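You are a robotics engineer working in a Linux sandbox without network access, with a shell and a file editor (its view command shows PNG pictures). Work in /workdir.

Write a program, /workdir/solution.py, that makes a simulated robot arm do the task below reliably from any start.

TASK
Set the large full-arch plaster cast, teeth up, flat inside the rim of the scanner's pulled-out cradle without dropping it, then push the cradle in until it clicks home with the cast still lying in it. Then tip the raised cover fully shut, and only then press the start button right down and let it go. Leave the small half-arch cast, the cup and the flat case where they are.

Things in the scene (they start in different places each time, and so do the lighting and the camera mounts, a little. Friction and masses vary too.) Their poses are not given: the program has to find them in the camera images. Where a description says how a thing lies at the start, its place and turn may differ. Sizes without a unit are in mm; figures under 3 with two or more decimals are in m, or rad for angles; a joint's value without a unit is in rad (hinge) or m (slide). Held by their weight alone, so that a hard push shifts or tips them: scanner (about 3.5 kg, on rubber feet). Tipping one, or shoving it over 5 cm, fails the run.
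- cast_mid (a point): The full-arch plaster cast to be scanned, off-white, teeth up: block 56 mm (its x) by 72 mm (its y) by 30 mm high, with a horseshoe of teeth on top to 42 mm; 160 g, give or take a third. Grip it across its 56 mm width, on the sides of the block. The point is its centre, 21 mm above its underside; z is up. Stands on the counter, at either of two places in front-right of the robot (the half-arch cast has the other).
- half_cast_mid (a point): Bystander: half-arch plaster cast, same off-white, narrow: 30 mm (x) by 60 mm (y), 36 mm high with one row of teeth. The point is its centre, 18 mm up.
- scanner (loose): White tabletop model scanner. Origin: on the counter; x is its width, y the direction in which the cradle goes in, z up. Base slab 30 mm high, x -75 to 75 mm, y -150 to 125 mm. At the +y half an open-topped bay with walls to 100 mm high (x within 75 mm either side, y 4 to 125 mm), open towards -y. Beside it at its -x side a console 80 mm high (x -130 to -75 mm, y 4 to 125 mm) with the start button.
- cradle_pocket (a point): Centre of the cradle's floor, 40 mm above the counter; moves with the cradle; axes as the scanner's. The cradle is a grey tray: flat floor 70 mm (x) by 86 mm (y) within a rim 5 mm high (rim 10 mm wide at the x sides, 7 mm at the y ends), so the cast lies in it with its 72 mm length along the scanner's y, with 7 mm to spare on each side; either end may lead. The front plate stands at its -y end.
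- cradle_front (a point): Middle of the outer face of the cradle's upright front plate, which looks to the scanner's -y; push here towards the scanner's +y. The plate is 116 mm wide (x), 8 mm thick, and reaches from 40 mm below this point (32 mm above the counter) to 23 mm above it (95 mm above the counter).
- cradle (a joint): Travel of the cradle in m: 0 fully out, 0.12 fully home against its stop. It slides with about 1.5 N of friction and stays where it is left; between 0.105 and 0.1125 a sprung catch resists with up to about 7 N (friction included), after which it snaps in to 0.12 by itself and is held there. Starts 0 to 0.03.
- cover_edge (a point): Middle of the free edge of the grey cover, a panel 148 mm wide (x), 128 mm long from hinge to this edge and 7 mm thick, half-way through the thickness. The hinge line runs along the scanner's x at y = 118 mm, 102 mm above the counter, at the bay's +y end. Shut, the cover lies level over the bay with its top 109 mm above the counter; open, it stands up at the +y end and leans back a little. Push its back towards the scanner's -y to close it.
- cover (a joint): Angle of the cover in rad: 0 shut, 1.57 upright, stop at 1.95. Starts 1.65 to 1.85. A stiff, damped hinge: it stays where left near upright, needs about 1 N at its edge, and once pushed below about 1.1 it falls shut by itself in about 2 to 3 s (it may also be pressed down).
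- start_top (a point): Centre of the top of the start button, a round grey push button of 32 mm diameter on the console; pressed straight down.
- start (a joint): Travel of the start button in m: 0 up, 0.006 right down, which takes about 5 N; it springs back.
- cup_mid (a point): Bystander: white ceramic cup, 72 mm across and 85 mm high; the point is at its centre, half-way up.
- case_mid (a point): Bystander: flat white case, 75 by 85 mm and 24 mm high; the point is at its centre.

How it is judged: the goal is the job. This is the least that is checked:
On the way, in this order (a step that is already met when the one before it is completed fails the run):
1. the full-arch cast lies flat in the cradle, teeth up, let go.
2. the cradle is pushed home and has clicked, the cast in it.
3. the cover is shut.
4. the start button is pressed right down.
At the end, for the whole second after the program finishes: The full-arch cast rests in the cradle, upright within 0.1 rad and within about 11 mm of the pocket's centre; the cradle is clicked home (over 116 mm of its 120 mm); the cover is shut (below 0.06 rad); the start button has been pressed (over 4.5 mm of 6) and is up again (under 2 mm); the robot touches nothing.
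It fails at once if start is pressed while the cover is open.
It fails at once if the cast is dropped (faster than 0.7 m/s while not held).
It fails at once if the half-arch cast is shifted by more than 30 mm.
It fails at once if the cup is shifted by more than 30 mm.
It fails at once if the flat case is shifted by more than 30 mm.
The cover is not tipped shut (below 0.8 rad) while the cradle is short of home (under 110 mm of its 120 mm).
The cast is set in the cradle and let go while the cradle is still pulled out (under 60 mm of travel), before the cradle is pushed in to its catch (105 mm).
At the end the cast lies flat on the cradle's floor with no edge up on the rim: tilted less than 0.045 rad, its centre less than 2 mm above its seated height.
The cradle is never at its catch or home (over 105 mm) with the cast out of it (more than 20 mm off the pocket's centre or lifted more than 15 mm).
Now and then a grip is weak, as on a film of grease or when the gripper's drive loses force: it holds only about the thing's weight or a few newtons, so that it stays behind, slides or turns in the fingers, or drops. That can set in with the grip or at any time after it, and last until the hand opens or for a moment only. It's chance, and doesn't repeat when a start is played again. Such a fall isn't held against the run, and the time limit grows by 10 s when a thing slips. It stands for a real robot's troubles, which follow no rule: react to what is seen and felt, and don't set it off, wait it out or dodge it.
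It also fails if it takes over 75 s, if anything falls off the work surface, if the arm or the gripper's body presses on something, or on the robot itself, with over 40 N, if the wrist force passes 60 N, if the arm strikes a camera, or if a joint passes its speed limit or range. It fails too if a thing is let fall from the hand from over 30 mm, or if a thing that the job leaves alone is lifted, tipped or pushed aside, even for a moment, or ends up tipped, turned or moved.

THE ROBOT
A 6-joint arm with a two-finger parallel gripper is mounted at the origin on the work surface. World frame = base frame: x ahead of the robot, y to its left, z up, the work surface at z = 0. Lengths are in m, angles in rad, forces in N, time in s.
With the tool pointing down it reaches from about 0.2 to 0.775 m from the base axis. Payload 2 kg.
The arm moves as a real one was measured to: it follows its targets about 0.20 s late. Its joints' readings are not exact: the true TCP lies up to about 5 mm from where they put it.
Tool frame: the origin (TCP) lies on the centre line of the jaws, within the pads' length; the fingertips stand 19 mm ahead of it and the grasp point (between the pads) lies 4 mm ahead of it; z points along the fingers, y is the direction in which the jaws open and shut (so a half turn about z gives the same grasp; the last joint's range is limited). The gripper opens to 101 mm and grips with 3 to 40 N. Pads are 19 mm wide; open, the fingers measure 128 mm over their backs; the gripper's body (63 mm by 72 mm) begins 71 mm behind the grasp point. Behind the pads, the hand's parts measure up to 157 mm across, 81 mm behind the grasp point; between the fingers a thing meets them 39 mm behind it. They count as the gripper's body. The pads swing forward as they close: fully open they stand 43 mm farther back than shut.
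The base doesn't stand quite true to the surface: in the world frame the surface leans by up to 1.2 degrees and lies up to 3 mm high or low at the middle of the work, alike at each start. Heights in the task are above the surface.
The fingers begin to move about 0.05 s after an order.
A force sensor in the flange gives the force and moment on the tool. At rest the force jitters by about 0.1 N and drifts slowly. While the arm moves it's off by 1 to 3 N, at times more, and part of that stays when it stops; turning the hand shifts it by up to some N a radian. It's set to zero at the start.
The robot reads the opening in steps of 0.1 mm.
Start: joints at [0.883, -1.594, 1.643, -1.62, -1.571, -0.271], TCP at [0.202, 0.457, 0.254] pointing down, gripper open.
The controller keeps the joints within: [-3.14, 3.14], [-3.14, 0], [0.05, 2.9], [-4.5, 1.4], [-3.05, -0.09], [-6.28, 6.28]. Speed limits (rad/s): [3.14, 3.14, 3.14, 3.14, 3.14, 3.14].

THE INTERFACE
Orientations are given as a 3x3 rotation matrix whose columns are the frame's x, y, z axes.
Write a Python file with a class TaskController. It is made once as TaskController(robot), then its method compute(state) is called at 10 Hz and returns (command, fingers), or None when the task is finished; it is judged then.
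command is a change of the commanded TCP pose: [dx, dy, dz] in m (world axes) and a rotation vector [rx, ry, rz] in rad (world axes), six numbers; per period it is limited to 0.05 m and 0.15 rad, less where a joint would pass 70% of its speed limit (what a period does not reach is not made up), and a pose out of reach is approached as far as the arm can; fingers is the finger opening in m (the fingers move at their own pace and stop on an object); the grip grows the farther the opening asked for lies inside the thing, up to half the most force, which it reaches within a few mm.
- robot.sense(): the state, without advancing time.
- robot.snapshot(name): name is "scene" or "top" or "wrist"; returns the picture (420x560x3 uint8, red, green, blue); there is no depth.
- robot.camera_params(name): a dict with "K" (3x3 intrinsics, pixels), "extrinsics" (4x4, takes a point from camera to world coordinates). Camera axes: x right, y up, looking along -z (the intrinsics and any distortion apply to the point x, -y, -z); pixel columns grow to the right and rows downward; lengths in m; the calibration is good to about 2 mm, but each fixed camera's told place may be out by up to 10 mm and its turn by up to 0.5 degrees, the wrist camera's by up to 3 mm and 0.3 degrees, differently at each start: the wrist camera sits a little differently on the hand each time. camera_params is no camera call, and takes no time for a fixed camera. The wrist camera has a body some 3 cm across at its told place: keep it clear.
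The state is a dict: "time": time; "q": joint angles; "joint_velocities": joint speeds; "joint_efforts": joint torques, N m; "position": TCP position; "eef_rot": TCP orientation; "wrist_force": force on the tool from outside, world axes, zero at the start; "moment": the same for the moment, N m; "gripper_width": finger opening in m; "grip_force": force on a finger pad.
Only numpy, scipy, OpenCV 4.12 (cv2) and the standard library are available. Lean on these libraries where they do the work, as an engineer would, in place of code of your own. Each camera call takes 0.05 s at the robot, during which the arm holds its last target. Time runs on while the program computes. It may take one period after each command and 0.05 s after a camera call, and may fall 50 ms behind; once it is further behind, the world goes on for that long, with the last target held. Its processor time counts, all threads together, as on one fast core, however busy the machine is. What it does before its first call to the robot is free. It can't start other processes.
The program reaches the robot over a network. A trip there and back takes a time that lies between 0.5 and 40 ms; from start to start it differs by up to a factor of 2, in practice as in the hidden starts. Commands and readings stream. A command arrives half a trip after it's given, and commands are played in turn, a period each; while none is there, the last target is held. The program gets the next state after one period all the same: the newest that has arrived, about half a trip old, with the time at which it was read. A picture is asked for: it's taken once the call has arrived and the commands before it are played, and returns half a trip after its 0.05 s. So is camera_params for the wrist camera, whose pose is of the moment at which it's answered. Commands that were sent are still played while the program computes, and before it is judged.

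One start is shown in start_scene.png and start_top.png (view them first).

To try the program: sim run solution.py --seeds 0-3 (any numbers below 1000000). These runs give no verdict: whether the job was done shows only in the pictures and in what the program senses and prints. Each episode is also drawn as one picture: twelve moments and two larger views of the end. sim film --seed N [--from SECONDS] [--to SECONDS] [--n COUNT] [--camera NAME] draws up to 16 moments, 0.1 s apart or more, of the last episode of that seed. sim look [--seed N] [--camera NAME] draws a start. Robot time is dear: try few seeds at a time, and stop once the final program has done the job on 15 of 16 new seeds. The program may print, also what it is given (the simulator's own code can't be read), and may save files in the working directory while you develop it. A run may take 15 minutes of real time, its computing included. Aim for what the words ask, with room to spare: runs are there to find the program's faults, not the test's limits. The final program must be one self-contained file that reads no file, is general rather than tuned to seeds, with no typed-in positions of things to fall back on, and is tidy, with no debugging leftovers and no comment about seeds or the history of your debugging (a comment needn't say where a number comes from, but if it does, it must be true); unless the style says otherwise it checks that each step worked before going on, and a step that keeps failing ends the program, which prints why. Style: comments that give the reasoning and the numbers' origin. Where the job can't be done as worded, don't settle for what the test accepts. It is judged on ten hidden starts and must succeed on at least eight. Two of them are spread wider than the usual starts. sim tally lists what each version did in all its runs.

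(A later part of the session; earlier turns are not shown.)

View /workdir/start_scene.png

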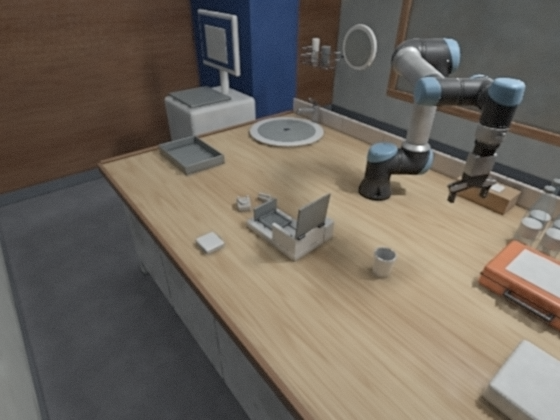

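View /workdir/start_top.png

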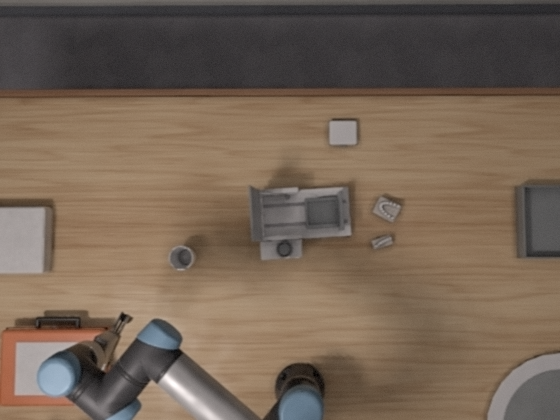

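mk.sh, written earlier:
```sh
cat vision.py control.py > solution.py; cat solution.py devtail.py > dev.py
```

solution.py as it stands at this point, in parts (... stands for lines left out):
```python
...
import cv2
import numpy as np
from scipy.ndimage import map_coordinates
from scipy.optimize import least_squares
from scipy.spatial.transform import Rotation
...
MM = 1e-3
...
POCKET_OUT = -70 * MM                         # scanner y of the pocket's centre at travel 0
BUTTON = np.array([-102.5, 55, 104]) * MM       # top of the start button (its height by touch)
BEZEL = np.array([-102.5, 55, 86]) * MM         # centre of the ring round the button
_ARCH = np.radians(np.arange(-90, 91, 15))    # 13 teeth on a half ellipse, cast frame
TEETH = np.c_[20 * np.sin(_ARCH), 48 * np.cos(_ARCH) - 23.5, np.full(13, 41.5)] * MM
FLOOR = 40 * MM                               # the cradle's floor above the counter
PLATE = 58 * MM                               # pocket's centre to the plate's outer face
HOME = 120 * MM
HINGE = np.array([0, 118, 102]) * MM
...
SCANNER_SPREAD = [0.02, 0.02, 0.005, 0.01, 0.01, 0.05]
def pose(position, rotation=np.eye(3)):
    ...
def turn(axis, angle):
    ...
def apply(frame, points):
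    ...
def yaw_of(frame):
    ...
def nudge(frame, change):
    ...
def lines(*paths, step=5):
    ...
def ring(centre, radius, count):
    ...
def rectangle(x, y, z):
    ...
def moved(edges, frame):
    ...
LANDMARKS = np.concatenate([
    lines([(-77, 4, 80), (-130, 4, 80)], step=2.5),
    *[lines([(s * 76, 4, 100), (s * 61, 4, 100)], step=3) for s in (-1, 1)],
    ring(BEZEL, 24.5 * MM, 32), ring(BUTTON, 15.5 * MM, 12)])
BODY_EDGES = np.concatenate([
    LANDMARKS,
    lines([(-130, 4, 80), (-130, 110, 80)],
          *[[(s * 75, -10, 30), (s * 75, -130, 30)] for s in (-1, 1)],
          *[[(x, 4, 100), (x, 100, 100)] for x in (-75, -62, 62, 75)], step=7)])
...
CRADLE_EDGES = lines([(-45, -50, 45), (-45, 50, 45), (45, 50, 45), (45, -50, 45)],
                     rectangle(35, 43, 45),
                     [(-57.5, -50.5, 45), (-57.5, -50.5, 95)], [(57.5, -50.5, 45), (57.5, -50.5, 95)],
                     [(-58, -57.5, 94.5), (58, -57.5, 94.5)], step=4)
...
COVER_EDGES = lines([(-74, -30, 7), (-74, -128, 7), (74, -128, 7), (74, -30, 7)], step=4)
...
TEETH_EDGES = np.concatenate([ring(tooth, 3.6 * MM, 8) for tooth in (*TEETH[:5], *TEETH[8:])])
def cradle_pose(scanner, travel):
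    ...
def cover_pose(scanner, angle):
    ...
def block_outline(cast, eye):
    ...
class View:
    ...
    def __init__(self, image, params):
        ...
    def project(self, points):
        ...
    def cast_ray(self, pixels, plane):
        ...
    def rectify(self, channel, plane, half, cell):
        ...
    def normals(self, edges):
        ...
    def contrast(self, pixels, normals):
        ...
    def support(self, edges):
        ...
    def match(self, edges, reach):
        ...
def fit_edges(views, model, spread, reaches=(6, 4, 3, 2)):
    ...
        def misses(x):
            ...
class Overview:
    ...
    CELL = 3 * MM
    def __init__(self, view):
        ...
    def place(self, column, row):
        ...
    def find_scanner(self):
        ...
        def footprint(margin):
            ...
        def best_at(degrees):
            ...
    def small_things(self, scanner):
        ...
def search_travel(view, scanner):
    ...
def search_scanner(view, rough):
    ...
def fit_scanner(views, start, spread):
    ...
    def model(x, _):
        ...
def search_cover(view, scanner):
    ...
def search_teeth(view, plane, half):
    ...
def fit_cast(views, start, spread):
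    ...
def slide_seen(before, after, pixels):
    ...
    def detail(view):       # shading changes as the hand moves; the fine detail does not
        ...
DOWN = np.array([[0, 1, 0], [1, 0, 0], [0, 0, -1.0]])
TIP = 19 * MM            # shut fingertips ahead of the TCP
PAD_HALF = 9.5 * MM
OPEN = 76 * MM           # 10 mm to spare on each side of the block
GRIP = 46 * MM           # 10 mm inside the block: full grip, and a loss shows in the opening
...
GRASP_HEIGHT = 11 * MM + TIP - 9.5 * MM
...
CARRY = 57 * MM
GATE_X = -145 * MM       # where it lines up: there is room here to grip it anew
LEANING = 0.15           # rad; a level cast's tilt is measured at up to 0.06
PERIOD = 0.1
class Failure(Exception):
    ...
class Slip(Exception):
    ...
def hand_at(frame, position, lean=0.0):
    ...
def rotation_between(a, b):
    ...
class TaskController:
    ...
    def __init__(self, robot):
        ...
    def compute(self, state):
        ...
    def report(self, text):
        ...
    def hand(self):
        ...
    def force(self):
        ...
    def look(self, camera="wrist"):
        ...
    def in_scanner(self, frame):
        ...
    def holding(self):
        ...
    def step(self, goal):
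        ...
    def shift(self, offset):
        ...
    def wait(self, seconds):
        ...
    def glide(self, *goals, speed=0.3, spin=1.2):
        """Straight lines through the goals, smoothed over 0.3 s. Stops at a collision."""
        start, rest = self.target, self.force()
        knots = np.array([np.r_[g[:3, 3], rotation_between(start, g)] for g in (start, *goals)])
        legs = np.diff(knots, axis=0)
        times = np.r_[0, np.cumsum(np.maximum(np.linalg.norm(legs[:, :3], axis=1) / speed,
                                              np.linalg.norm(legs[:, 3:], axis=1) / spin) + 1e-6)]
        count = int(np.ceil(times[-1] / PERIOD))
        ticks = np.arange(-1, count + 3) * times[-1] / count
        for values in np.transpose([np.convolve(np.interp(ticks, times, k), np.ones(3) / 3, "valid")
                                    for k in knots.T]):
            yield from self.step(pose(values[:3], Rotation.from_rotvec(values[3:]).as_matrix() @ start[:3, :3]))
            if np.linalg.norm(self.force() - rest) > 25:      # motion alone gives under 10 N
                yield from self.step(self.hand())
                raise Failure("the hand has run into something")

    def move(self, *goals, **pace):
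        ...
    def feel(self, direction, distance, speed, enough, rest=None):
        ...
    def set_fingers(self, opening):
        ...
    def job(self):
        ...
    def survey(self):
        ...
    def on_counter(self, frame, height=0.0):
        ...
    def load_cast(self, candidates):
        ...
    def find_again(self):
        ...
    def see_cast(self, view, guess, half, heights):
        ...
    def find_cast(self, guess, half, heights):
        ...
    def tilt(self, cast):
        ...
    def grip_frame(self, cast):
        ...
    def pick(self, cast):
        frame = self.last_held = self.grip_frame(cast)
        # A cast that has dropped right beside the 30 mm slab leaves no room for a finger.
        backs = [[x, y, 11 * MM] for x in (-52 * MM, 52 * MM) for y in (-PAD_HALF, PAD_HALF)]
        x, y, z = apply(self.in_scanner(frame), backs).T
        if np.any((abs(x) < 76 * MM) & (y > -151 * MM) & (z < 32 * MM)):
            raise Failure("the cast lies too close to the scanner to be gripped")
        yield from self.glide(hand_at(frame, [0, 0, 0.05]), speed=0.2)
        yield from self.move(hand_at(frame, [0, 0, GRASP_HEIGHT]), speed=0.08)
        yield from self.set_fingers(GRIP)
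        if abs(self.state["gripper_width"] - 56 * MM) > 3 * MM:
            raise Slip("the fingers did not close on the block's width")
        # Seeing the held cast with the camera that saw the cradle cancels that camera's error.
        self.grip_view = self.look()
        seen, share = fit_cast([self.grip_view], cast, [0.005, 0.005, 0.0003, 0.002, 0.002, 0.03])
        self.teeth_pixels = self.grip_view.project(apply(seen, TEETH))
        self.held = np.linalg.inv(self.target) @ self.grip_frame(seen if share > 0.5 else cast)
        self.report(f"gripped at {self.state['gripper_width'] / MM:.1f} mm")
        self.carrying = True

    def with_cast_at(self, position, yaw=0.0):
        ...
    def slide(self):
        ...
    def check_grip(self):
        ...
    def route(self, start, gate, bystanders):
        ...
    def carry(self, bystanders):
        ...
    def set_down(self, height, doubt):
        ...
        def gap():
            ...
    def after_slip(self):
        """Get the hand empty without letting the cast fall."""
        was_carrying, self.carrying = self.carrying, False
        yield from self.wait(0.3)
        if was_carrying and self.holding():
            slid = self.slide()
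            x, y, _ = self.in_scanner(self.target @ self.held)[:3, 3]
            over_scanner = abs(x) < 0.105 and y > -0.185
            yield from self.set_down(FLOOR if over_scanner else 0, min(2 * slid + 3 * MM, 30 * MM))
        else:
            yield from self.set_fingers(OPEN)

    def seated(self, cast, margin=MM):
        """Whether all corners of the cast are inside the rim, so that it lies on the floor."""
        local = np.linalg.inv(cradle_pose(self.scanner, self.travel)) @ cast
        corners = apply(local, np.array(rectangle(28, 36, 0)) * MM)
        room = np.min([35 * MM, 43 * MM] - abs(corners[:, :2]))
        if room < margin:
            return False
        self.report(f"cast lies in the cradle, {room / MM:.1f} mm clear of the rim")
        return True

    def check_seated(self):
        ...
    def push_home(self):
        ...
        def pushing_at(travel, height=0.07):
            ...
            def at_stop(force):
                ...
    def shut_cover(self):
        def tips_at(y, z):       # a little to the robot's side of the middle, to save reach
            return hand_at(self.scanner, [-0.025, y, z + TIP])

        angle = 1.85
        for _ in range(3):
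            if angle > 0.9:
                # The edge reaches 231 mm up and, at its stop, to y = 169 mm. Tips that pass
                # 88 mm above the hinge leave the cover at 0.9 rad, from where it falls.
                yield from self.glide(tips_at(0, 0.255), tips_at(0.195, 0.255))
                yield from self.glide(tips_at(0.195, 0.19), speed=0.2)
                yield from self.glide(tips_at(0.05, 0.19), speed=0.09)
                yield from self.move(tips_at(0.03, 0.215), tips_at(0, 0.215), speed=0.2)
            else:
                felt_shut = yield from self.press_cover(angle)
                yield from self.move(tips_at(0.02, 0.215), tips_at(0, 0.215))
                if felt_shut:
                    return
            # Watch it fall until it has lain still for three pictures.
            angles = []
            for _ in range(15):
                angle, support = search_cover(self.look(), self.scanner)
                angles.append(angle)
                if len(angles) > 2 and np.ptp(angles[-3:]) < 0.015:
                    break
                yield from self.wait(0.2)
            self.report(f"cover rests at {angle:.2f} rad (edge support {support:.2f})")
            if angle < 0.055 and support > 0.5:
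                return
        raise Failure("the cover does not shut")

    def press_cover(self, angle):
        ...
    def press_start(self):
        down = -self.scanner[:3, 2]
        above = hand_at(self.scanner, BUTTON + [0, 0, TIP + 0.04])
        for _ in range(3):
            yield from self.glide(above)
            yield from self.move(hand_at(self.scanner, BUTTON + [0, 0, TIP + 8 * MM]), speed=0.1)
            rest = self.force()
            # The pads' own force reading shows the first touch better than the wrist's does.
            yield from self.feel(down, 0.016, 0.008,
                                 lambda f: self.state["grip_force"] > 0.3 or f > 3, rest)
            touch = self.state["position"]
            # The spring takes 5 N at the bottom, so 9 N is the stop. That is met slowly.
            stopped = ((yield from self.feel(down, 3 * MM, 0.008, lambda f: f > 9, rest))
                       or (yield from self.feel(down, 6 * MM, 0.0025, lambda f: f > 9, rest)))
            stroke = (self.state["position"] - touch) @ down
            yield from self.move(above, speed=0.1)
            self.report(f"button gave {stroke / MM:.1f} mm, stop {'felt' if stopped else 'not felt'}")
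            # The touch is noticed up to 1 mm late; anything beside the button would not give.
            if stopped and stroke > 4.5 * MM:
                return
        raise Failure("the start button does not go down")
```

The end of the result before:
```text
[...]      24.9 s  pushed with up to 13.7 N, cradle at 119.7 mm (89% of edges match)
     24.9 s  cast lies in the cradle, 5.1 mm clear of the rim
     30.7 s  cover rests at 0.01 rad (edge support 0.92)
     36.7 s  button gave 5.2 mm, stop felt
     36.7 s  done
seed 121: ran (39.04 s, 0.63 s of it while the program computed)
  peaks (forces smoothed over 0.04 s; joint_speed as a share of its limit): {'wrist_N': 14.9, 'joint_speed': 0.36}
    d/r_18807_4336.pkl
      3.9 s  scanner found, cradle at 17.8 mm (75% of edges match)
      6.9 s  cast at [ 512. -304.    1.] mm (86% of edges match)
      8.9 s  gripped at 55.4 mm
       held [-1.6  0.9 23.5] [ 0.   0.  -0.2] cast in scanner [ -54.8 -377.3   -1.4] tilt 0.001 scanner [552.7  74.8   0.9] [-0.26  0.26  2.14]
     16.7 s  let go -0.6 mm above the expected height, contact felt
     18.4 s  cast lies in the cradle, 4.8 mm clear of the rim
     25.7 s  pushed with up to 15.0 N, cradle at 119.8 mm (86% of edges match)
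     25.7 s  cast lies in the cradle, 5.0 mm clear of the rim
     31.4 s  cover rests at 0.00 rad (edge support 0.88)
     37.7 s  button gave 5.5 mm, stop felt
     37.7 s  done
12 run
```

```bash
cd /workdir; python3 - <<'E'
s=open('control.py').read()
s=s.replace('''        self.held = np.linalg.inv(self.target) @ self.grip_frame(seen if share > 0.5 else cast)
''','''        if share > 0.5:
            frame = seen @ np.linalg.inv(cast) @ frame
        self.held = np.linalg.inv(self.target) @ frame
''')
s=s.replace('''                raise Failure("the hand has run into something")''','''                if self.carrying:
                    raise Slip("the cast has run into something")
                raise Failure("the hand has run into something")''')
s=s.replace('''                yield from self.step(self.hand())
                if self.carrying''','''                yield from self.step(self.hand())
                if self.carrying''')
a=s.index("        if was_carrying and self.holding():");b=s.index("    def seated")
s=s[:a]+'''        if not (was_carrying and self.holding()):
            yield from self.set_fingers(OPEN)
            return
        local = self.in_scanner(self.target @ self.held)
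        x, y, z = local[:3, 3]
        over_scanner = abs(x) < 0.125 and y > -0.185
        pocket = POCKET_OUT + self.travel
        if over_scanner and np.hypot(x, y - pocket) > 3 * MM:
            # Here the pocket is the only level place. The cast may hang up to 25 mm low.
            yield from self.move(self.with_cast_at([x, y, z + 25 * MM], yaw_of(local)),
                                 self.with_cast_at([0, pocket, z + 25 * MM]), speed=0.12)
        # Twice the slide that is seen allows for a cast that has turned as well.
        doubt = min(2 * self.slide() + 3 * MM, 30 * MM)
        yield from self.set_down(FLOOR if over_scanner else 0, doubt)

'''+s[b:]
a=s.index("        def tips_at");b=s.index("            # Watch it fall")
s=s[:a]+'''        # Behind the cover is the farthest the arm has to go. Pushing off-centre, with the
        # fingers leaning away from the robot, saves about 10 cm of reach.
        outward = turn("y", np.radians(-15)) @ DOWN

        def tips_at(y, z):
            return self.scanner @ pose([-0.03, y, z] - outward @ [0, 0, TIP], outward)

        viewpoint = hand_at(self.scanner, [-0.025, 0, 0.235])
        angle = 1.85
        for _ in range(3):
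            if angle > 0.9:
                # The edge reaches 231 mm up and, at its stop, to y = 169 mm. Tips that pass
                # 88 mm above the hinge leave the cover at 0.9 rad, from where it falls.
                yield from self.glide(tips_at(0.03, 0.26), tips_at(0.195, 0.26))
                yield from self.glide(tips_at(0.195, 0.19), speed=0.2)
                yield from self.glide(tips_at(0.05, 0.19), speed=0.09)
                yield from self.move(tips_at(0.03, 0.215), viewpoint, speed=0.2)
            else:
                felt_shut = yield from self.press_cover(angle)
                yield from self.move(viewpoint)
                if felt_shut:
                    return
'''+s[b:]
s=s.replace("stroke > 4.5 * MM","stroke > 4 * MM")
s=s.replace("# The touch is noticed up to 1 mm late; anything beside the button would not give.","# The touch is noticed about 1 mm late; anything beside the button would not give.")
open('control.py','w').write(s)
E
sh mk.sh; (cat dev.py; echo "def search_cover(v,s): return 0.1,0.9") > e4.py; sim run e4.py --seeds 100; cat solution.py
```

```text
seed 100: ran (43.33 s, 0.42 s of it while the program computed)
  peaks (forces smoothed over 0.04 s; joint_speed as a share of its limit): {'wrist_N': 14.56, 'joint_speed': 0.35}
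  printed:
    d/r_18959_7371.pkl
      4.0 s  scanner found, cradle at 28.4 mm (76% of edges match)
      7.0 s  cast at [ 598. -320.    3.] mm (95% of edges match)
      9.1 s  gripped at 55.4 mm
       held [-0.3  0.  21.9] [0. 0. 0.] cast in scanner [  22.  -315.5    3.2] tilt 0.032 scanner [632.5  -5.2   1.3] [ -0.57  -0.17 -10.31]
     16.2 s  let go 2.6 mm above the expected height, contact felt
     17.9 s  cast lies in the cradle, 6.0 mm clear of the rim
     25.4 s  pushed with up to 15.3 N, cradle at 119.6 mm (89% of edges match)
     25.4 s  cast lies in the cradle, 5.2 mm clear of the rim
     30.9 s  cover rests at 0.10 rad (edge support 0.90)
     34.6 s  cover pressed down to 110.4 mm
     42.0 s  button gave 5.4 mm, stop felt
     42.0 s  done
seed 100 drawn, picture: /workdir/pics/film_30_100.png
1 run
"""Load a plaster cast into the model scanner, shut it and start the scan.

The top camera gives rough places (it may be 2 cm out); the wrist camera gives the exact
ones, by fitting the edges of the known shapes. Every contact is made under watch of the
force sensor, and every step is checked before the next one begins.
Lengths are in m; "pose" is a 4x4 matrix from a thing's own frame to the world.
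"""
import cv2
import numpy as np
from scipy.ndimage import map_coordinates
from scipy.optimize import least_squares
from scipy.spatial.transform import Rotation

cv2.setNumThreads(1)        # all threads' time is charged, so more of them gain nothing
MM = 1e-3

# ---------------------------------------------------------------- shapes
# Sizes are the task's, except these, which were measured in wrist pictures.
POCKET_OUT = -70 * MM                         # scanner y of the pocket's centre at travel 0
BUTTON = np.array([-102.5, 55, 104]) * MM       # top of the start button (its height by touch)
BEZEL = np.array([-102.5, 55, 86]) * MM         # centre of the ring round the button
_ARCH = np.radians(np.arange(-90, 91, 15))    # 13 teeth on a half ellipse, cast frame
TEETH = np.c_[20 * np.sin(_ARCH), 48 * np.cos(_ARCH) - 23.5, np.full(13, 41.5)] * MM

FLOOR = 40 * MM                               # the cradle's floor above the counter
PLATE = 58 * MM                               # pocket's centre to the plate's outer face
HOME = 120 * MM
HINGE = np.array([0, 118, 102]) * MM
# How far a fit may move the scanner from its first guess: x, y, z, then turns about them.
SCANNER_SPREAD = [0.02, 0.02, 0.005, 0.01, 0.01, 0.05]


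def pose(position, rotation=np.eye(3)):
    result = np.eye(4)
    result[:3, :3], result[:3, 3] = rotation, position
    return result


def turn(axis, angle):
    return Rotation.from_euler(axis, angle).as_matrix()


def apply(frame, points):
    return np.asarray(points) @ frame[:3, :3].T + frame[:3, 3]


def yaw_of(frame):
    return np.arctan2(frame[1, 0], frame[0, 0])


def nudge(frame, change):
    """The frame shifted by change[:3] and turned by change[3:6], in its own axes."""
    return frame @ pose(change[:3], Rotation.from_rotvec(change[3:6]).as_matrix())


def lines(*paths, step=5):
    """Samples along polylines given in mm, as rows of (point, unit tangent)."""
    rows = []
    for path in paths:
        path = np.array(path, float)
        for a, b in zip(path, path[1:]):
            length = np.linalg.norm(b - a)
            # Corners are rounded, so the last 3 mm are left out.
            for s in np.linspace(3, length - 3, max(2, int(length / step))):
                rows.append([(a + (b - a) * s / length) * MM, (b - a) / length])
    return np.array(rows)


def ring(centre, radius, count):
    a = np.linspace(0, 2 * np.pi, count, endpoint=False)
    return np.stack([centre + radius * np.c_[np.cos(a), np.sin(a), 0 * a],
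                     np.c_[-np.sin(a), np.cos(a), 0 * a]], axis=1)


def rectangle(x, y, z):
    return [(-x, -y, z), (x, -y, z), (x, y, z), (-x, y, z), (-x, -y, z)]


def moved(edges, frame):
    return np.stack([apply(frame, edges[:, 0]), edges[:, 1] @ frame[:3, :3].T], axis=1)


# The landmarks fix the scanner along its y: the console's front, the walls' ends and the
# button in its bezel. The slab's front edge is no use for that, as the plate can hide it.
LANDMARKS = np.concatenate([
    lines([(-77, 4, 80), (-130, 4, 80)], step=2.5),
    *[lines([(s * 76, 4, 100), (s * 61, 4, 100)], step=3) for s in (-1, 1)],
    ring(BEZEL, 24.5 * MM, 32), ring(BUTTON, 15.5 * MM, 12)])
BODY_EDGES = np.concatenate([
    LANDMARKS,
    lines([(-130, 4, 80), (-130, 110, 80)],
          *[[(s * 75, -10, 30), (s * 75, -130, 30)] for s in (-1, 1)],
          *[[(x, 4, 100), (x, 100, 100)] for x in (-75, -62, 62, 75)], step=7)])
# The cradle's frame lies on the counter below the pocket's centre.
CRADLE_EDGES = lines([(-45, -50, 45), (-45, 50, 45), (45, 50, 45), (45, -50, 45)],
                     rectangle(35, 43, 45),
                     [(-57.5, -50.5, 45), (-57.5, -50.5, 95)], [(57.5, -50.5, 45), (57.5, -50.5, 95)],
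                     [(-58, -57.5, 94.5), (58, -57.5, 94.5)], step=4)
# The cover's frame lies on the hinge line; these are the edges of its outer face.
COVER_EDGES = lines([(-74, -30, 7), (-74, -128, 7), (74, -128, 7), (74, -30, 7)], step=4)
# The three front teeth run into each other and show no outlines of their own.
TEETH_EDGES = np.concatenate([ring(tooth, 3.6 * MM, 8) for tooth in (*TEETH[:5], *TEETH[8:])])


def cradle_pose(scanner, travel):
    return scanner @ pose([0, POCKET_OUT + travel, 0])


def cover_pose(scanner, angle):
    return scanner @ pose(HINGE, turn("x", -angle))


def block_outline(cast, eye):
    """Those edges of the cast's block that stand against the background, seen from eye."""
    eye = apply(np.linalg.inv(cast), eye) / MM
    corners = rectangle(27.3, 35.3, 0)        # its edges are rounded, so it looks smaller
    paths = []
    for a, b, side_seen in zip(corners, corners[1:],
                               (eye[1] < -36, eye[0] > 28, eye[1] > 36, eye[0] < -28)):
        z = 0.7 if side_seen else 29.3
        paths.append([(*a[:2], z), (*b[:2], z)])
    return lines(*paths, step=2.5)


# ---------------------------------------------------------------- pictures
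class View:
    """One picture with its calibration."""

    def __init__(self, image, params):
        self.K, self.frame = np.asarray(params["K"]), np.asarray(params["extrinsics"])
        self.eye = self.frame[:3, 3]
        rgb = cv2.GaussianBlur(image.astype(np.float32), None, 0.7) + 5
        # Logarithms make contrasts independent of the lighting. Warmth (red over blue)
        # tells the wooden counter from the white and grey things, in shadow too.
        self.light = np.log(rgb.mean(axis=2))
        self.warmth = np.log(rgb[..., 0] / rgb[..., 2])
        # A logarithm would draw an edge towards its dark side, so for edges the brightness
        # is taken relative to its surroundings instead.
        self.relief = rgb.mean(axis=2) / cv2.GaussianBlur(rgb.mean(axis=2), None, 6)

    def project(self, points):
        pixels = ((points - self.eye) @ self.frame[:3, :3] * [1, -1, -1]) @ self.K.T
        return pixels[..., :2] / pixels[..., 2:]

    def cast_ray(self, pixels, plane):
        """Where the pixels' rays meet the plane z = 0 of the given frame."""
        rays = np.c_[pixels, np.ones(len(pixels))] @ np.linalg.inv(self.K).T
        rays = rays * [1, -1, -1] @ self.frame[:3, :3].T
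        reach = (plane[:3, 3] - self.eye) @ plane[:3, 2] / (rays @ plane[:3, 2])
        return self.eye + rays * reach[:, None]

    def rectify(self, channel, plane, half, cell):
        """Square map of the plane's z = 0; rows run along its y and columns along its x."""
        axis = np.arange(-round(half / cell), round(half / cell) + 1) * cell
        x, y = np.meshgrid(axis, axis)
        pixels = self.project(apply(plane, np.dstack([x, y, 0 * x]))).astype(np.float32)
        return cv2.remap(channel, pixels, None, cv2.INTER_LINEAR,
                         borderMode=cv2.BORDER_REPLICATE), axis

    def normals(self, edges):
        pixels = self.project(edges[:, 0])
        along = self.project(edges[:, 0] + MM * edges[:, 1]) - pixels
        along /= np.linalg.norm(along, axis=1, keepdims=True)
        return pixels, along[:, ::-1] * [1, -1]

    def contrast(self, pixels, normals):
        """Step in brightness and warmth across the pixels; zero outside the picture."""
        total = 0
        for channel, weight in ((self.relief, 1), (self.warmth, 2)):
            a, b = (map_coordinates(channel, np.moveaxis(p, -1, 0)[::-1], order=1, cval=np.nan)
                    for p in (pixels + normals, pixels - normals))
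            total = total + (weight * (a - b)) ** 2
        return np.nan_to_num(np.sqrt(total))

    def support(self, edges):
        """How well the picture shows the edges, from 0 to 1."""
        return np.tanh(self.contrast(*self.normals(edges)) / 0.15).mean()

    def match(self, edges, reach):
        """For each edge sample: the best image edge within reach pixels, its normal, a weight."""
        pixels, normals = self.normals(edges)
        offsets = np.arange(-reach, reach + 0.1, 0.25)
        strength = self.contrast(pixels[:, None] + offsets[:, None] * normals[:, None],
                                 normals[:, None])
        peak = (strength > np.roll(strength, 1, 1)) & (strength >= np.roll(strength, -1, 1))
        peak[:, [0, -1]] = False
        score = peak * strength * np.exp(-(offsets / reach) ** 2)
        best = score.argmax(axis=1)
        found = score.max(axis=1)
        weight = np.where(found > 0.04, np.tanh(found / 0.15), 0)    # below this lies noise
        return pixels + offsets[best, None] * normals, normals, weight


def fit_edges(views, model, spread, reaches=(6, 4, 3, 2)):
    """Parameters that lay the model's edges on the views' edges, and the share that match.

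    model(parameters, view) gives edges in the world. The parameters start at zero, and
    spread is how far each is expected to lie from that.
    """
    spread = np.array(spread)
    x = np.zeros(len(spread))
    for reach in reaches:
        matches = [view.match(model(x, view), reach) for view in views]

        def misses(x):
            return np.concatenate([
                weight * ((view.project(model(x, view)[:, 0]) - target) * normal).sum(axis=1)
                for view, (target, normal, weight) in zip(views, matches)])

        x = least_squares(lambda x: np.r_[misses(x), x / spread], x, x_scale=spread,
                          loss="soft_l1", f_scale=0.5, max_nfev=5).x
    weight = np.concatenate([match[2] for match in matches])
    return x, np.mean((weight > 0) & (np.abs(misses(x)) < 1.2 * weight))


class Overview:
    """The top picture as a map of what is not counter, within the arm's reach."""
    CELL = 3 * MM

    def __init__(self, view):
        self.plane = pose([0.48, 0, 0.035])     # middle of the reach, at the things' usual height
        warmth, self.axis = view.rectify(view.warmth, self.plane, 0.55, self.CELL)
        x, y = np.meshgrid(self.axis + self.plane[0, 3], self.axis)
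        self.reachable = (np.hypot(x, y) > 0.2) & (np.hypot(x, y) < 0.85) & (x > 0.15)
        # Most of the reach is bare counter; white and grey things have far less warmth.
        self.things = (warmth < 0.62 * np.median(warmth[self.reachable])).astype(np.uint8)
        self.things = cv2.morphologyEx(self.things, cv2.MORPH_OPEN, np.ones((3, 3)))

    def place(self, column, row):
        return np.array([self.plane[0, 3] + self.axis[0] + column * self.CELL,
                         self.axis[0] + row * self.CELL, 0])

    def find_scanner(self):
        """Match the footprint of slab and console, with bare counter round it, at all turns."""
        x, y = np.meshgrid(*[np.arange(-65, 66) * self.CELL / MM] * 2)

        def footprint(margin):
            return (((abs(x) < 75 + margin) & (y > -150 - margin) & (y < 125))
                    | ((x > -130 - margin) & (x < 0) & (y > 4 - margin) & (y < 125 + margin)))

        border = footprint(24) & ~footprint(3) & (y < 110)      # the cover overhangs the +y end
        template = (footprint(0) / footprint(0).sum() - border / border.sum()).astype(np.float32)
        things = self.things.astype(np.float32)

        def best_at(degrees):
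            turned = cv2.warpAffine(template, cv2.getRotationMatrix2D((65, 65), -degrees, 1), (131, 131))
            score = cv2.filter2D(things, -1, turned) * self.reachable
            _, top, _, where = cv2.minMaxLoc(score)
            return top, degrees, where

        rough = max(best_at(degrees) for degrees in range(-180, 180, 10))[1]
        score, degrees, where = max(best_at(rough + d) for d in range(-6, 7, 2))
        return pose(self.place(*where), turn("z", np.radians(degrees))), score

    def small_things(self, scanner):
        """Centre, short and long side of the loose things that lie beside the scanner."""
        x, y = np.meshgrid(self.axis + self.plane[0, 3], self.axis)
        x, y, _ = np.moveaxis(apply(np.linalg.inv(scanner), np.dstack([x, y, 0 * x])) / MM, -1, 0)
        own = ((abs(x) < 83) & (y > -158) & (y < 200)) | ((x > -140) & (x < 0) & (y > -5) & (y < 140))
        contours, _ = cv2.findContours(self.things * ~own, cv2.RETR_EXTERNAL, cv2.CHAIN_APPROX_NONE)
        found = []
        for contour in contours:
            (column, row), sides, degrees = cv2.minAreaRect(contour)
            short, long = (np.sort(sides) + 1) * self.CELL
            if self.reachable[round(row), round(column)] and short > 15 * MM and long < 150 * MM:
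                yaw = np.radians(degrees + (90 if sides[0] > sides[1] else 0))
                found.append((pose(self.place(column, row), turn("z", yaw)), short, long))
        return found


def search_travel(view, scanner):
    options = np.arange(-10 * MM, HOME + 10 * MM, MM)
    return max(options, key=lambda t: view.support(moved(CRADLE_EDGES, cradle_pose(scanner, t))))


def search_scanner(view, rough):
    """Improve a pose that may be 25 mm out to within a few pixels.

    A small shift of the scanner is nearly a shift of its picture, so the outline is slid
    over the picture, at a few turns.
    """
    shifts = np.stack(np.meshgrid(*[np.arange(-32, 33, 2.0)] * 2), axis=-1).reshape(-1, 2)
    options = []
    for yaw in np.radians(np.arange(-3, 3.1, 1.5)):
        frame = rough @ pose([0, 0, 0], turn("z", yaw))
        pixels, normals = view.normals(moved(BODY_EDGES[::2], frame))
        score = np.tanh(view.contrast(pixels + shifts[:, None], 1.5 * normals) / 0.2).mean(axis=1)
        options.append((score.max(), yaw, shifts[score.argmax()], frame))
    _, _, shift, start = max(options)
    middle = start @ pose([0, 0, 0.06])
    start[:3, 3] += view.cast_ray([view.project(middle[:3, 3]) + shift], middle)[0] - middle[:3, 3]
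< truncated lines 310-642 >
...)
        if self.tilt(cast) < LEANING:             # knowing that it is level sharpens the fit
            level = self.scanner @ pose(self.in_scanner(cast)[:3, 3],
                                        turn("z", yaw_of(self.in_scanner(cast))))
            cast, share = fit_cast(views, level, [0.005, 0.005, 0.008, 0.001, 0.001, 0.05])
        self.report(f"cast at {np.round(cast[:3, 3] / MM)} mm ({share:.0%} of edges match)")
        return cast if share > 0.55 else None

    def tilt(self, cast):
        return np.arccos(min(1, self.in_scanner(cast)[2, 2]))

    def grip_frame(self, cast):
        """The cast's frame as the hand is to meet it: level, unless it clearly leans."""
        level = self.on_counter(cast, self.in_scanner(cast)[2, 3])
        if self.tilt(cast) < LEANING:
            return level
        return cast if cast[:3, 1] @ level[:3, 1] > 0 else cast @ pose([0, 0, 0], turn("z", np.pi))

    def pick(self, cast):
        frame = self.last_held = self.grip_frame(cast)
        # A cast that has dropped right beside the 30 mm slab leaves no room for a finger.
        backs = [[x, y, 11 * MM] for x in (-52 * MM, 52 * MM) for y in (-PAD_HALF, PAD_HALF)]
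        x, y, z = apply(self.in_scanner(frame), backs).T
        if np.any((abs(x) < 76 * MM) & (y > -151 * MM) & (z < 32 * MM)):
            raise Failure("the cast lies too close to the scanner to be gripped")
        yield from self.glide(hand_at(frame, [0, 0, 0.05]), speed=0.2)
        yield from self.move(hand_at(frame, [0, 0, GRASP_HEIGHT]), speed=0.08)
        yield from self.set_fingers(GRIP)
        if abs(self.state["gripper_width"] - 56 * MM) > 3 * MM:
            raise Slip("the fingers did not close on the block's width")
        # Seeing the held cast with the camera that saw the cradle cancels that camera's error.
        self.grip_view = self.look()
        seen, share = fit_cast([self.grip_view], cast, [0.005, 0.005, 0.0003, 0.002, 0.002, 0.03])
        self.teeth_pixels = self.grip_view.project(apply(seen, TEETH))
        if share > 0.5:
            frame = seen @ np.linalg.inv(cast) @ frame
        self.held = np.linalg.inv(self.target) @ frame
        self.report(f"gripped at {self.state['gripper_width'] / MM:.1f} mm")
        self.carrying = True

    def with_cast_at(self, position, yaw=0.0):
        """The hand pose that puts the held cast level at a position in the scanner's frame."""
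        return self.scanner @ pose(position, turn("z", yaw)) @ np.linalg.inv(self.held)

    def slide(self):
        """How far the cast has moved in the fingers; a pixel is about 1 mm down the pads."""
        return slide_seen(self.grip_view, self.look(), self.teeth_pixels) * MM

    def check_grip(self):
        slid = self.slide()
        if slid > 2.5 * MM:
            raise Slip(f"the cast has moved about {slid / MM:.0f} mm in the fingers")
        self.last_held = self.target @ self.held

    def route(self, start, gate, bystanders):
        """A corner between start and gate that keeps the cast from passing over anything."""
        x, y = np.meshgrid(np.arange(-0.26, 0.1, 0.015), np.arange(-0.42, -0.05, 0.015))
        corners = np.c_[x.ravel(), y.ravel()][:, None]
        s = np.linspace(0, 1, 15)[:, None]
        paths = np.concatenate([start + s * (corners - start), corners + s * (gate - corners)], axis=1)
        rooms = [np.linalg.norm(np.maximum(abs(paths - [0, -0.0125]) - [0.075, 0.1375], 0), axis=2)]
        rooms += [np.linalg.norm(paths - self.in_scanner(frame)[:2, 3], axis=2) - long / 2
                  for frame, _, long in bystanders]
        # 65 mm from the cast's centre is its half diagonal and room for a finger.
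        cramped = np.maximum(0.065 - np.min(rooms, axis=0), 0)
        cramped += rooms[0] < 0.025               # any nearer and it could strike the plate
        lengths = np.linalg.norm(np.diff(paths, axis=1), axis=2)
        return corners[(lengths * (1 + 300 * cramped[:, 1:])).sum(axis=1).argmin(), 0]

    def carry(self, bystanders):
        """Lift the cast and bring it above the pocket, checking the grip after each leg."""
        local = self.in_scanner(self.target @ self.held)
        start, yaw = local[:2, 3], yaw_of(local)
        pocket = np.array([0, POCKET_OUT + self.travel])
        # The lane runs between the plate and the console, which begins at y = 4 mm.
        lane = min(pocket[1], (pocket[1] - 50 * MM + 4 * MM) / 2)
        if abs(start[0]) < 0.11 and start[1] > -0.15:        # it is on the scanner already
            height = max(CARRY, local[2, 3] + 12 * MM)
            if start[1] < pocket[1] - 30 * MM:               # and the plate is in the way
                height = 0.11
            legs = [(self.with_cast_at([*start, height], yaw),),
                    (self.with_cast_at([*pocket, height]),)]
        else:
            gate = np.array([GATE_X, lane])
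            corner = self.route(start, gate, bystanders)
            first, second = np.linalg.norm(corner - start), np.linalg.norm(gate - corner)
            # The turn is spread over the way, and is complete well before the console.
            yaw_left = yaw * max(0, second - 0.08) / (first + second + MM)
            legs = [(self.with_cast_at([*start, 15 * MM], yaw),),
                    (self.with_cast_at([*start, CARRY], yaw),),
                    (self.with_cast_at([*corner, CARRY], yaw_left), self.with_cast_at([*gate, CARRY])),
                    (self.with_cast_at([-15 * MM, lane, CARRY]), self.with_cast_at([*pocket, CARRY]))]
        for goals in legs:
            yield from self.glide(*goals, speed=0.18, spin=1.0)
            yield from self.wait(0.2)
            self.check_grip()

    def set_down(self, height, doubt):
        """Lower the cast until it is felt to stand, up to doubt above height, and let go."""
        self.carrying = False
        down = -self.scanner[:3, 2]

        def gap():
            return self.in_scanner(self.target @ self.held)[2, 3] - height

        fast = gap() - doubt - 6 * MM        # heights are known to about 3 mm
        touched = fast > 0 and (yield from self.feel(down, fast, 0.04, lambda f: f > 6))
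        if not touched:
            yield from self.wait(0.3)
            # Under a weak grip nothing is felt. 4 mm too deep, the tips still clear the rim.
            touched = yield from self.feel(down, gap() + 4 * MM, 0.01 if doubt else 0.005,
                                           lambda f: f > 3)
        self.report(f"let go {gap() / MM:.1f} mm above the expected height, "
                    f"contact {'felt' if touched else 'not felt'}")
        yield from self.wait(0.2)
        yield from self.set_fingers(OPEN)

    def after_slip(self):
        """Get the hand empty without letting the cast fall."""
        was_carrying, self.carrying = self.carrying, False
        yield from self.wait(0.3)
        if not (was_carrying and self.holding()):
            yield from self.set_fingers(OPEN)
            return
        local = self.in_scanner(self.target @ self.held)
        x, y, z = local[:3, 3]
        over_scanner = abs(x) < 0.125 and y > -0.185
        pocket = POCKET_OUT + self.travel
        if over_scanner and np.hypot(x, y - pocket) > 3 * MM:
            # Here the pocket is the only level place. The cast may hang up to 25 mm low.
            yield from self.move(self.with_cast_at([x, y, z + 25 * MM], yaw_of(local)),
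                                 self.with_cast_at([0, pocket, z + 25 * MM]), speed=0.12)
        # Twice the slide that is seen allows for a cast that has turned as well.
        doubt = min(2 * self.slide() + 3 * MM, 30 * MM)
        yield from self.set_down(FLOOR if over_scanner else 0, doubt)

    def seated(self, cast, margin=MM):
        """Whether all corners of the cast are inside the rim, so that it lies on the floor."""
        local = np.linalg.inv(cradle_pose(self.scanner, self.travel)) @ cast
        corners = apply(local, np.array(rectangle(28, 36, 0)) * MM)
        room = np.min([35 * MM, 43 * MM] - abs(corners[:, :2]))
        if room < margin:
            return False
        self.report(f"cast lies in the cradle, {room / MM:.1f} mm clear of the rim")
        return True

    def check_seated(self):
        pocket = cradle_pose(self.scanner, self.travel)
        yield from self.move(pose(self.scanner[:3, 2] * 0.09) @ self.target)
        cast = self.see_cast(self.look(), pocket, 20 * MM, [FLOOR])
        return cast is not None and self.seated(cast)

    # ------------------------------------------------------------ 2: the cradle
    def push_home(self):
        # Leaning the hand back keeps its camera away from the cover and makes the leading
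        # corner of the shut fingertips the one point of contact.
        lean = np.radians(20)
        corner = turn("x", lean) @ DOWN @ [PAD_HALF, 0, TIP]
        inward = self.scanner[:3, 1]

        def pushing_at(travel, height=0.07):
            return hand_at(self.scanner, [0, POCKET_OUT + travel - PLATE, height] - corner, lean)

        self.fingers = 0.0
        for _ in range(3):
            behind = self.travel - 15 * MM
            yield from self.glide(pushing_at(behind, 0.125))
            yield from self.move(pushing_at(behind), speed=0.15)
            rest = self.force()
            # Briskly up to the catch, which begins at 105 mm ...
            brisk = max(0.1 - behind, 0)
            if (yield from self.feel(inward, brisk, 0.06, lambda f: f > 18, rest)):
                raise Failure("the cradle is jammed")
            forces = []

            def at_stop(force):
                # ... then slowly on to the stop, since friction can hold the cradle just past
                # the catch. The force rises at the catch (to 13 N or so, as the fingers rub
                # the plate), falls at the click and rises again at the stop.
                forces.append(force)
                fall = np.maximum.accumulate(forces) - forces
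                clicked = fall.max() > 4
                return force > 21 or (clicked and force > forces[fall.argmax()] + 4.5)

            yield from self.feel(inward, HOME + 12 * MM - behind - brisk, 0.01, at_stop, rest)
            yield from self.move(pushing_at(HOME - 30 * MM, 0.08), pushing_at(HOME - 30 * MM, 0.14),
                                 hand_at(self.scanner, [0, 0, 0.27]))
            view = self.look()
            self.scanner, self.travel, share = fit_scanner([view], self.scanner, [0.003] * 2 + [0.0003] * 3 + [0.01])
            self.report(f"pushed with up to {max(forces):.1f} N, cradle at {self.travel / MM:.1f} mm "
                        f"({share:.0%} of edges match)")
            if self.travel > 117 * MM and view.support(moved(LANDMARKS, self.scanner)) > 0.5:
                break
        else:
            raise Failure("the cradle does not click home")
        cast = self.see_cast(view, cradle_pose(self.scanner, self.travel), 12 * MM, [FLOOR])
        if cast is None or not self.seated(cast, -1.5 * MM):     # the click may slide it to the rim
            raise Failure("the cast is no longer in the cradle")

    # ------------------------------------------------------------ 3: the cover
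    def shut_cover(self):
        # Behind the cover is the farthest the arm has to go. Pushing off-centre, with the
        # fingers leaning away from the robot, saves about 10 cm of reach.
        outward = turn("y", np.radians(-15)) @ DOWN

        def tips_at(y, z):
            return self.scanner @ pose([-0.03, y, z] - outward @ [0, 0, TIP], outward)

        viewpoint = hand_at(self.scanner, [-0.025, 0, 0.235])
        angle = 1.85
        for _ in range(3):
            if angle > 0.9:
                # The edge reaches 231 mm up and, at its stop, to y = 169 mm. Tips that pass
                # 88 mm above the hinge leave the cover at 0.9 rad, from where it falls.
                yield from self.glide(tips_at(0.03, 0.26), tips_at(0.195, 0.26))
                yield from self.glide(tips_at(0.195, 0.19), speed=0.2)
                yield from self.glide(tips_at(0.05, 0.19), speed=0.09)
                yield from self.move(tips_at(0.03, 0.215), viewpoint, speed=0.2)
            else:
                felt_shut = yield from self.press_cover(angle)
                yield from self.move(viewpoint)
                if felt_shut:
                    return
            # Watch it fall until it has lain still for three pictures.
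            angles = []
            for _ in range(15):
                angle, support = search_cover(self.look(), self.scanner)
                angles.append(angle)
                if len(angles) > 2 and np.ptp(angles[-3:]) < 0.015:
                    break
                yield from self.wait(0.2)
            self.report(f"cover rests at {angle:.2f} rad (edge support {support:.2f})")
            if angle < 0.055 and support > 0.5:
                return
        raise Failure("the cover does not shut")

    def press_cover(self, angle):
        """Press the cover down 80 mm from its hinge; returns whether it stops at shut height."""
        top = 0.109 + 0.095 * np.tan(max(angle, 0)) + 0.01
        yield from self.move(hand_at(self.scanner, [0, 0.038, top + TIP]))
        down, rest = -self.scanner[:3, 2], self.force()
        stopped = ((yield from self.feel(down, top - 0.116, 0.02, lambda f: f > 6, rest))
                   or (yield from self.feel(down, 0.012, 0.004, lambda f: f > 6, rest)))
        height = self.in_scanner(self.hand())[2, 3] - TIP
        self.report(f"cover pressed down to {height / MM:.1f} mm")
        return stopped and height < 0.113

    # ------------------------------------------------------------ 4: the button
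    def press_start(self):
        down = -self.scanner[:3, 2]
        above = hand_at(self.scanner, BUTTON + [0, 0, TIP + 0.04])
        for _ in range(3):
            yield from self.glide(above)
            yield from self.move(hand_at(self.scanner, BUTTON + [0, 0, TIP + 8 * MM]), speed=0.1)
            rest = self.force()
            # The pads' own force reading shows the first touch better than the wrist's does.
            yield from self.feel(down, 0.016, 0.008,
                                 lambda f: self.state["grip_force"] > 0.3 or f > 3, rest)
            touch = self.state["position"]
            # The spring takes 5 N at the bottom, so 9 N is the stop. That is met slowly.
            stopped = ((yield from self.feel(down, 3 * MM, 0.008, lambda f: f > 9, rest))
                       or (yield from self.feel(down, 6 * MM, 0.0025, lambda f: f > 9, rest)))
            stroke = (self.state["position"] - touch) @ down
            yield from self.move(above, speed=0.1)
            self.report(f"button gave {stroke / MM:.1f} mm, stop {'felt' if stopped else 'not felt'}")
            # The touch is noticed about 1 mm late; anything beside the button would not give.
            if stopped and stroke > 4 * MM:
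                return
        raise Failure("the start button does not go down")
```

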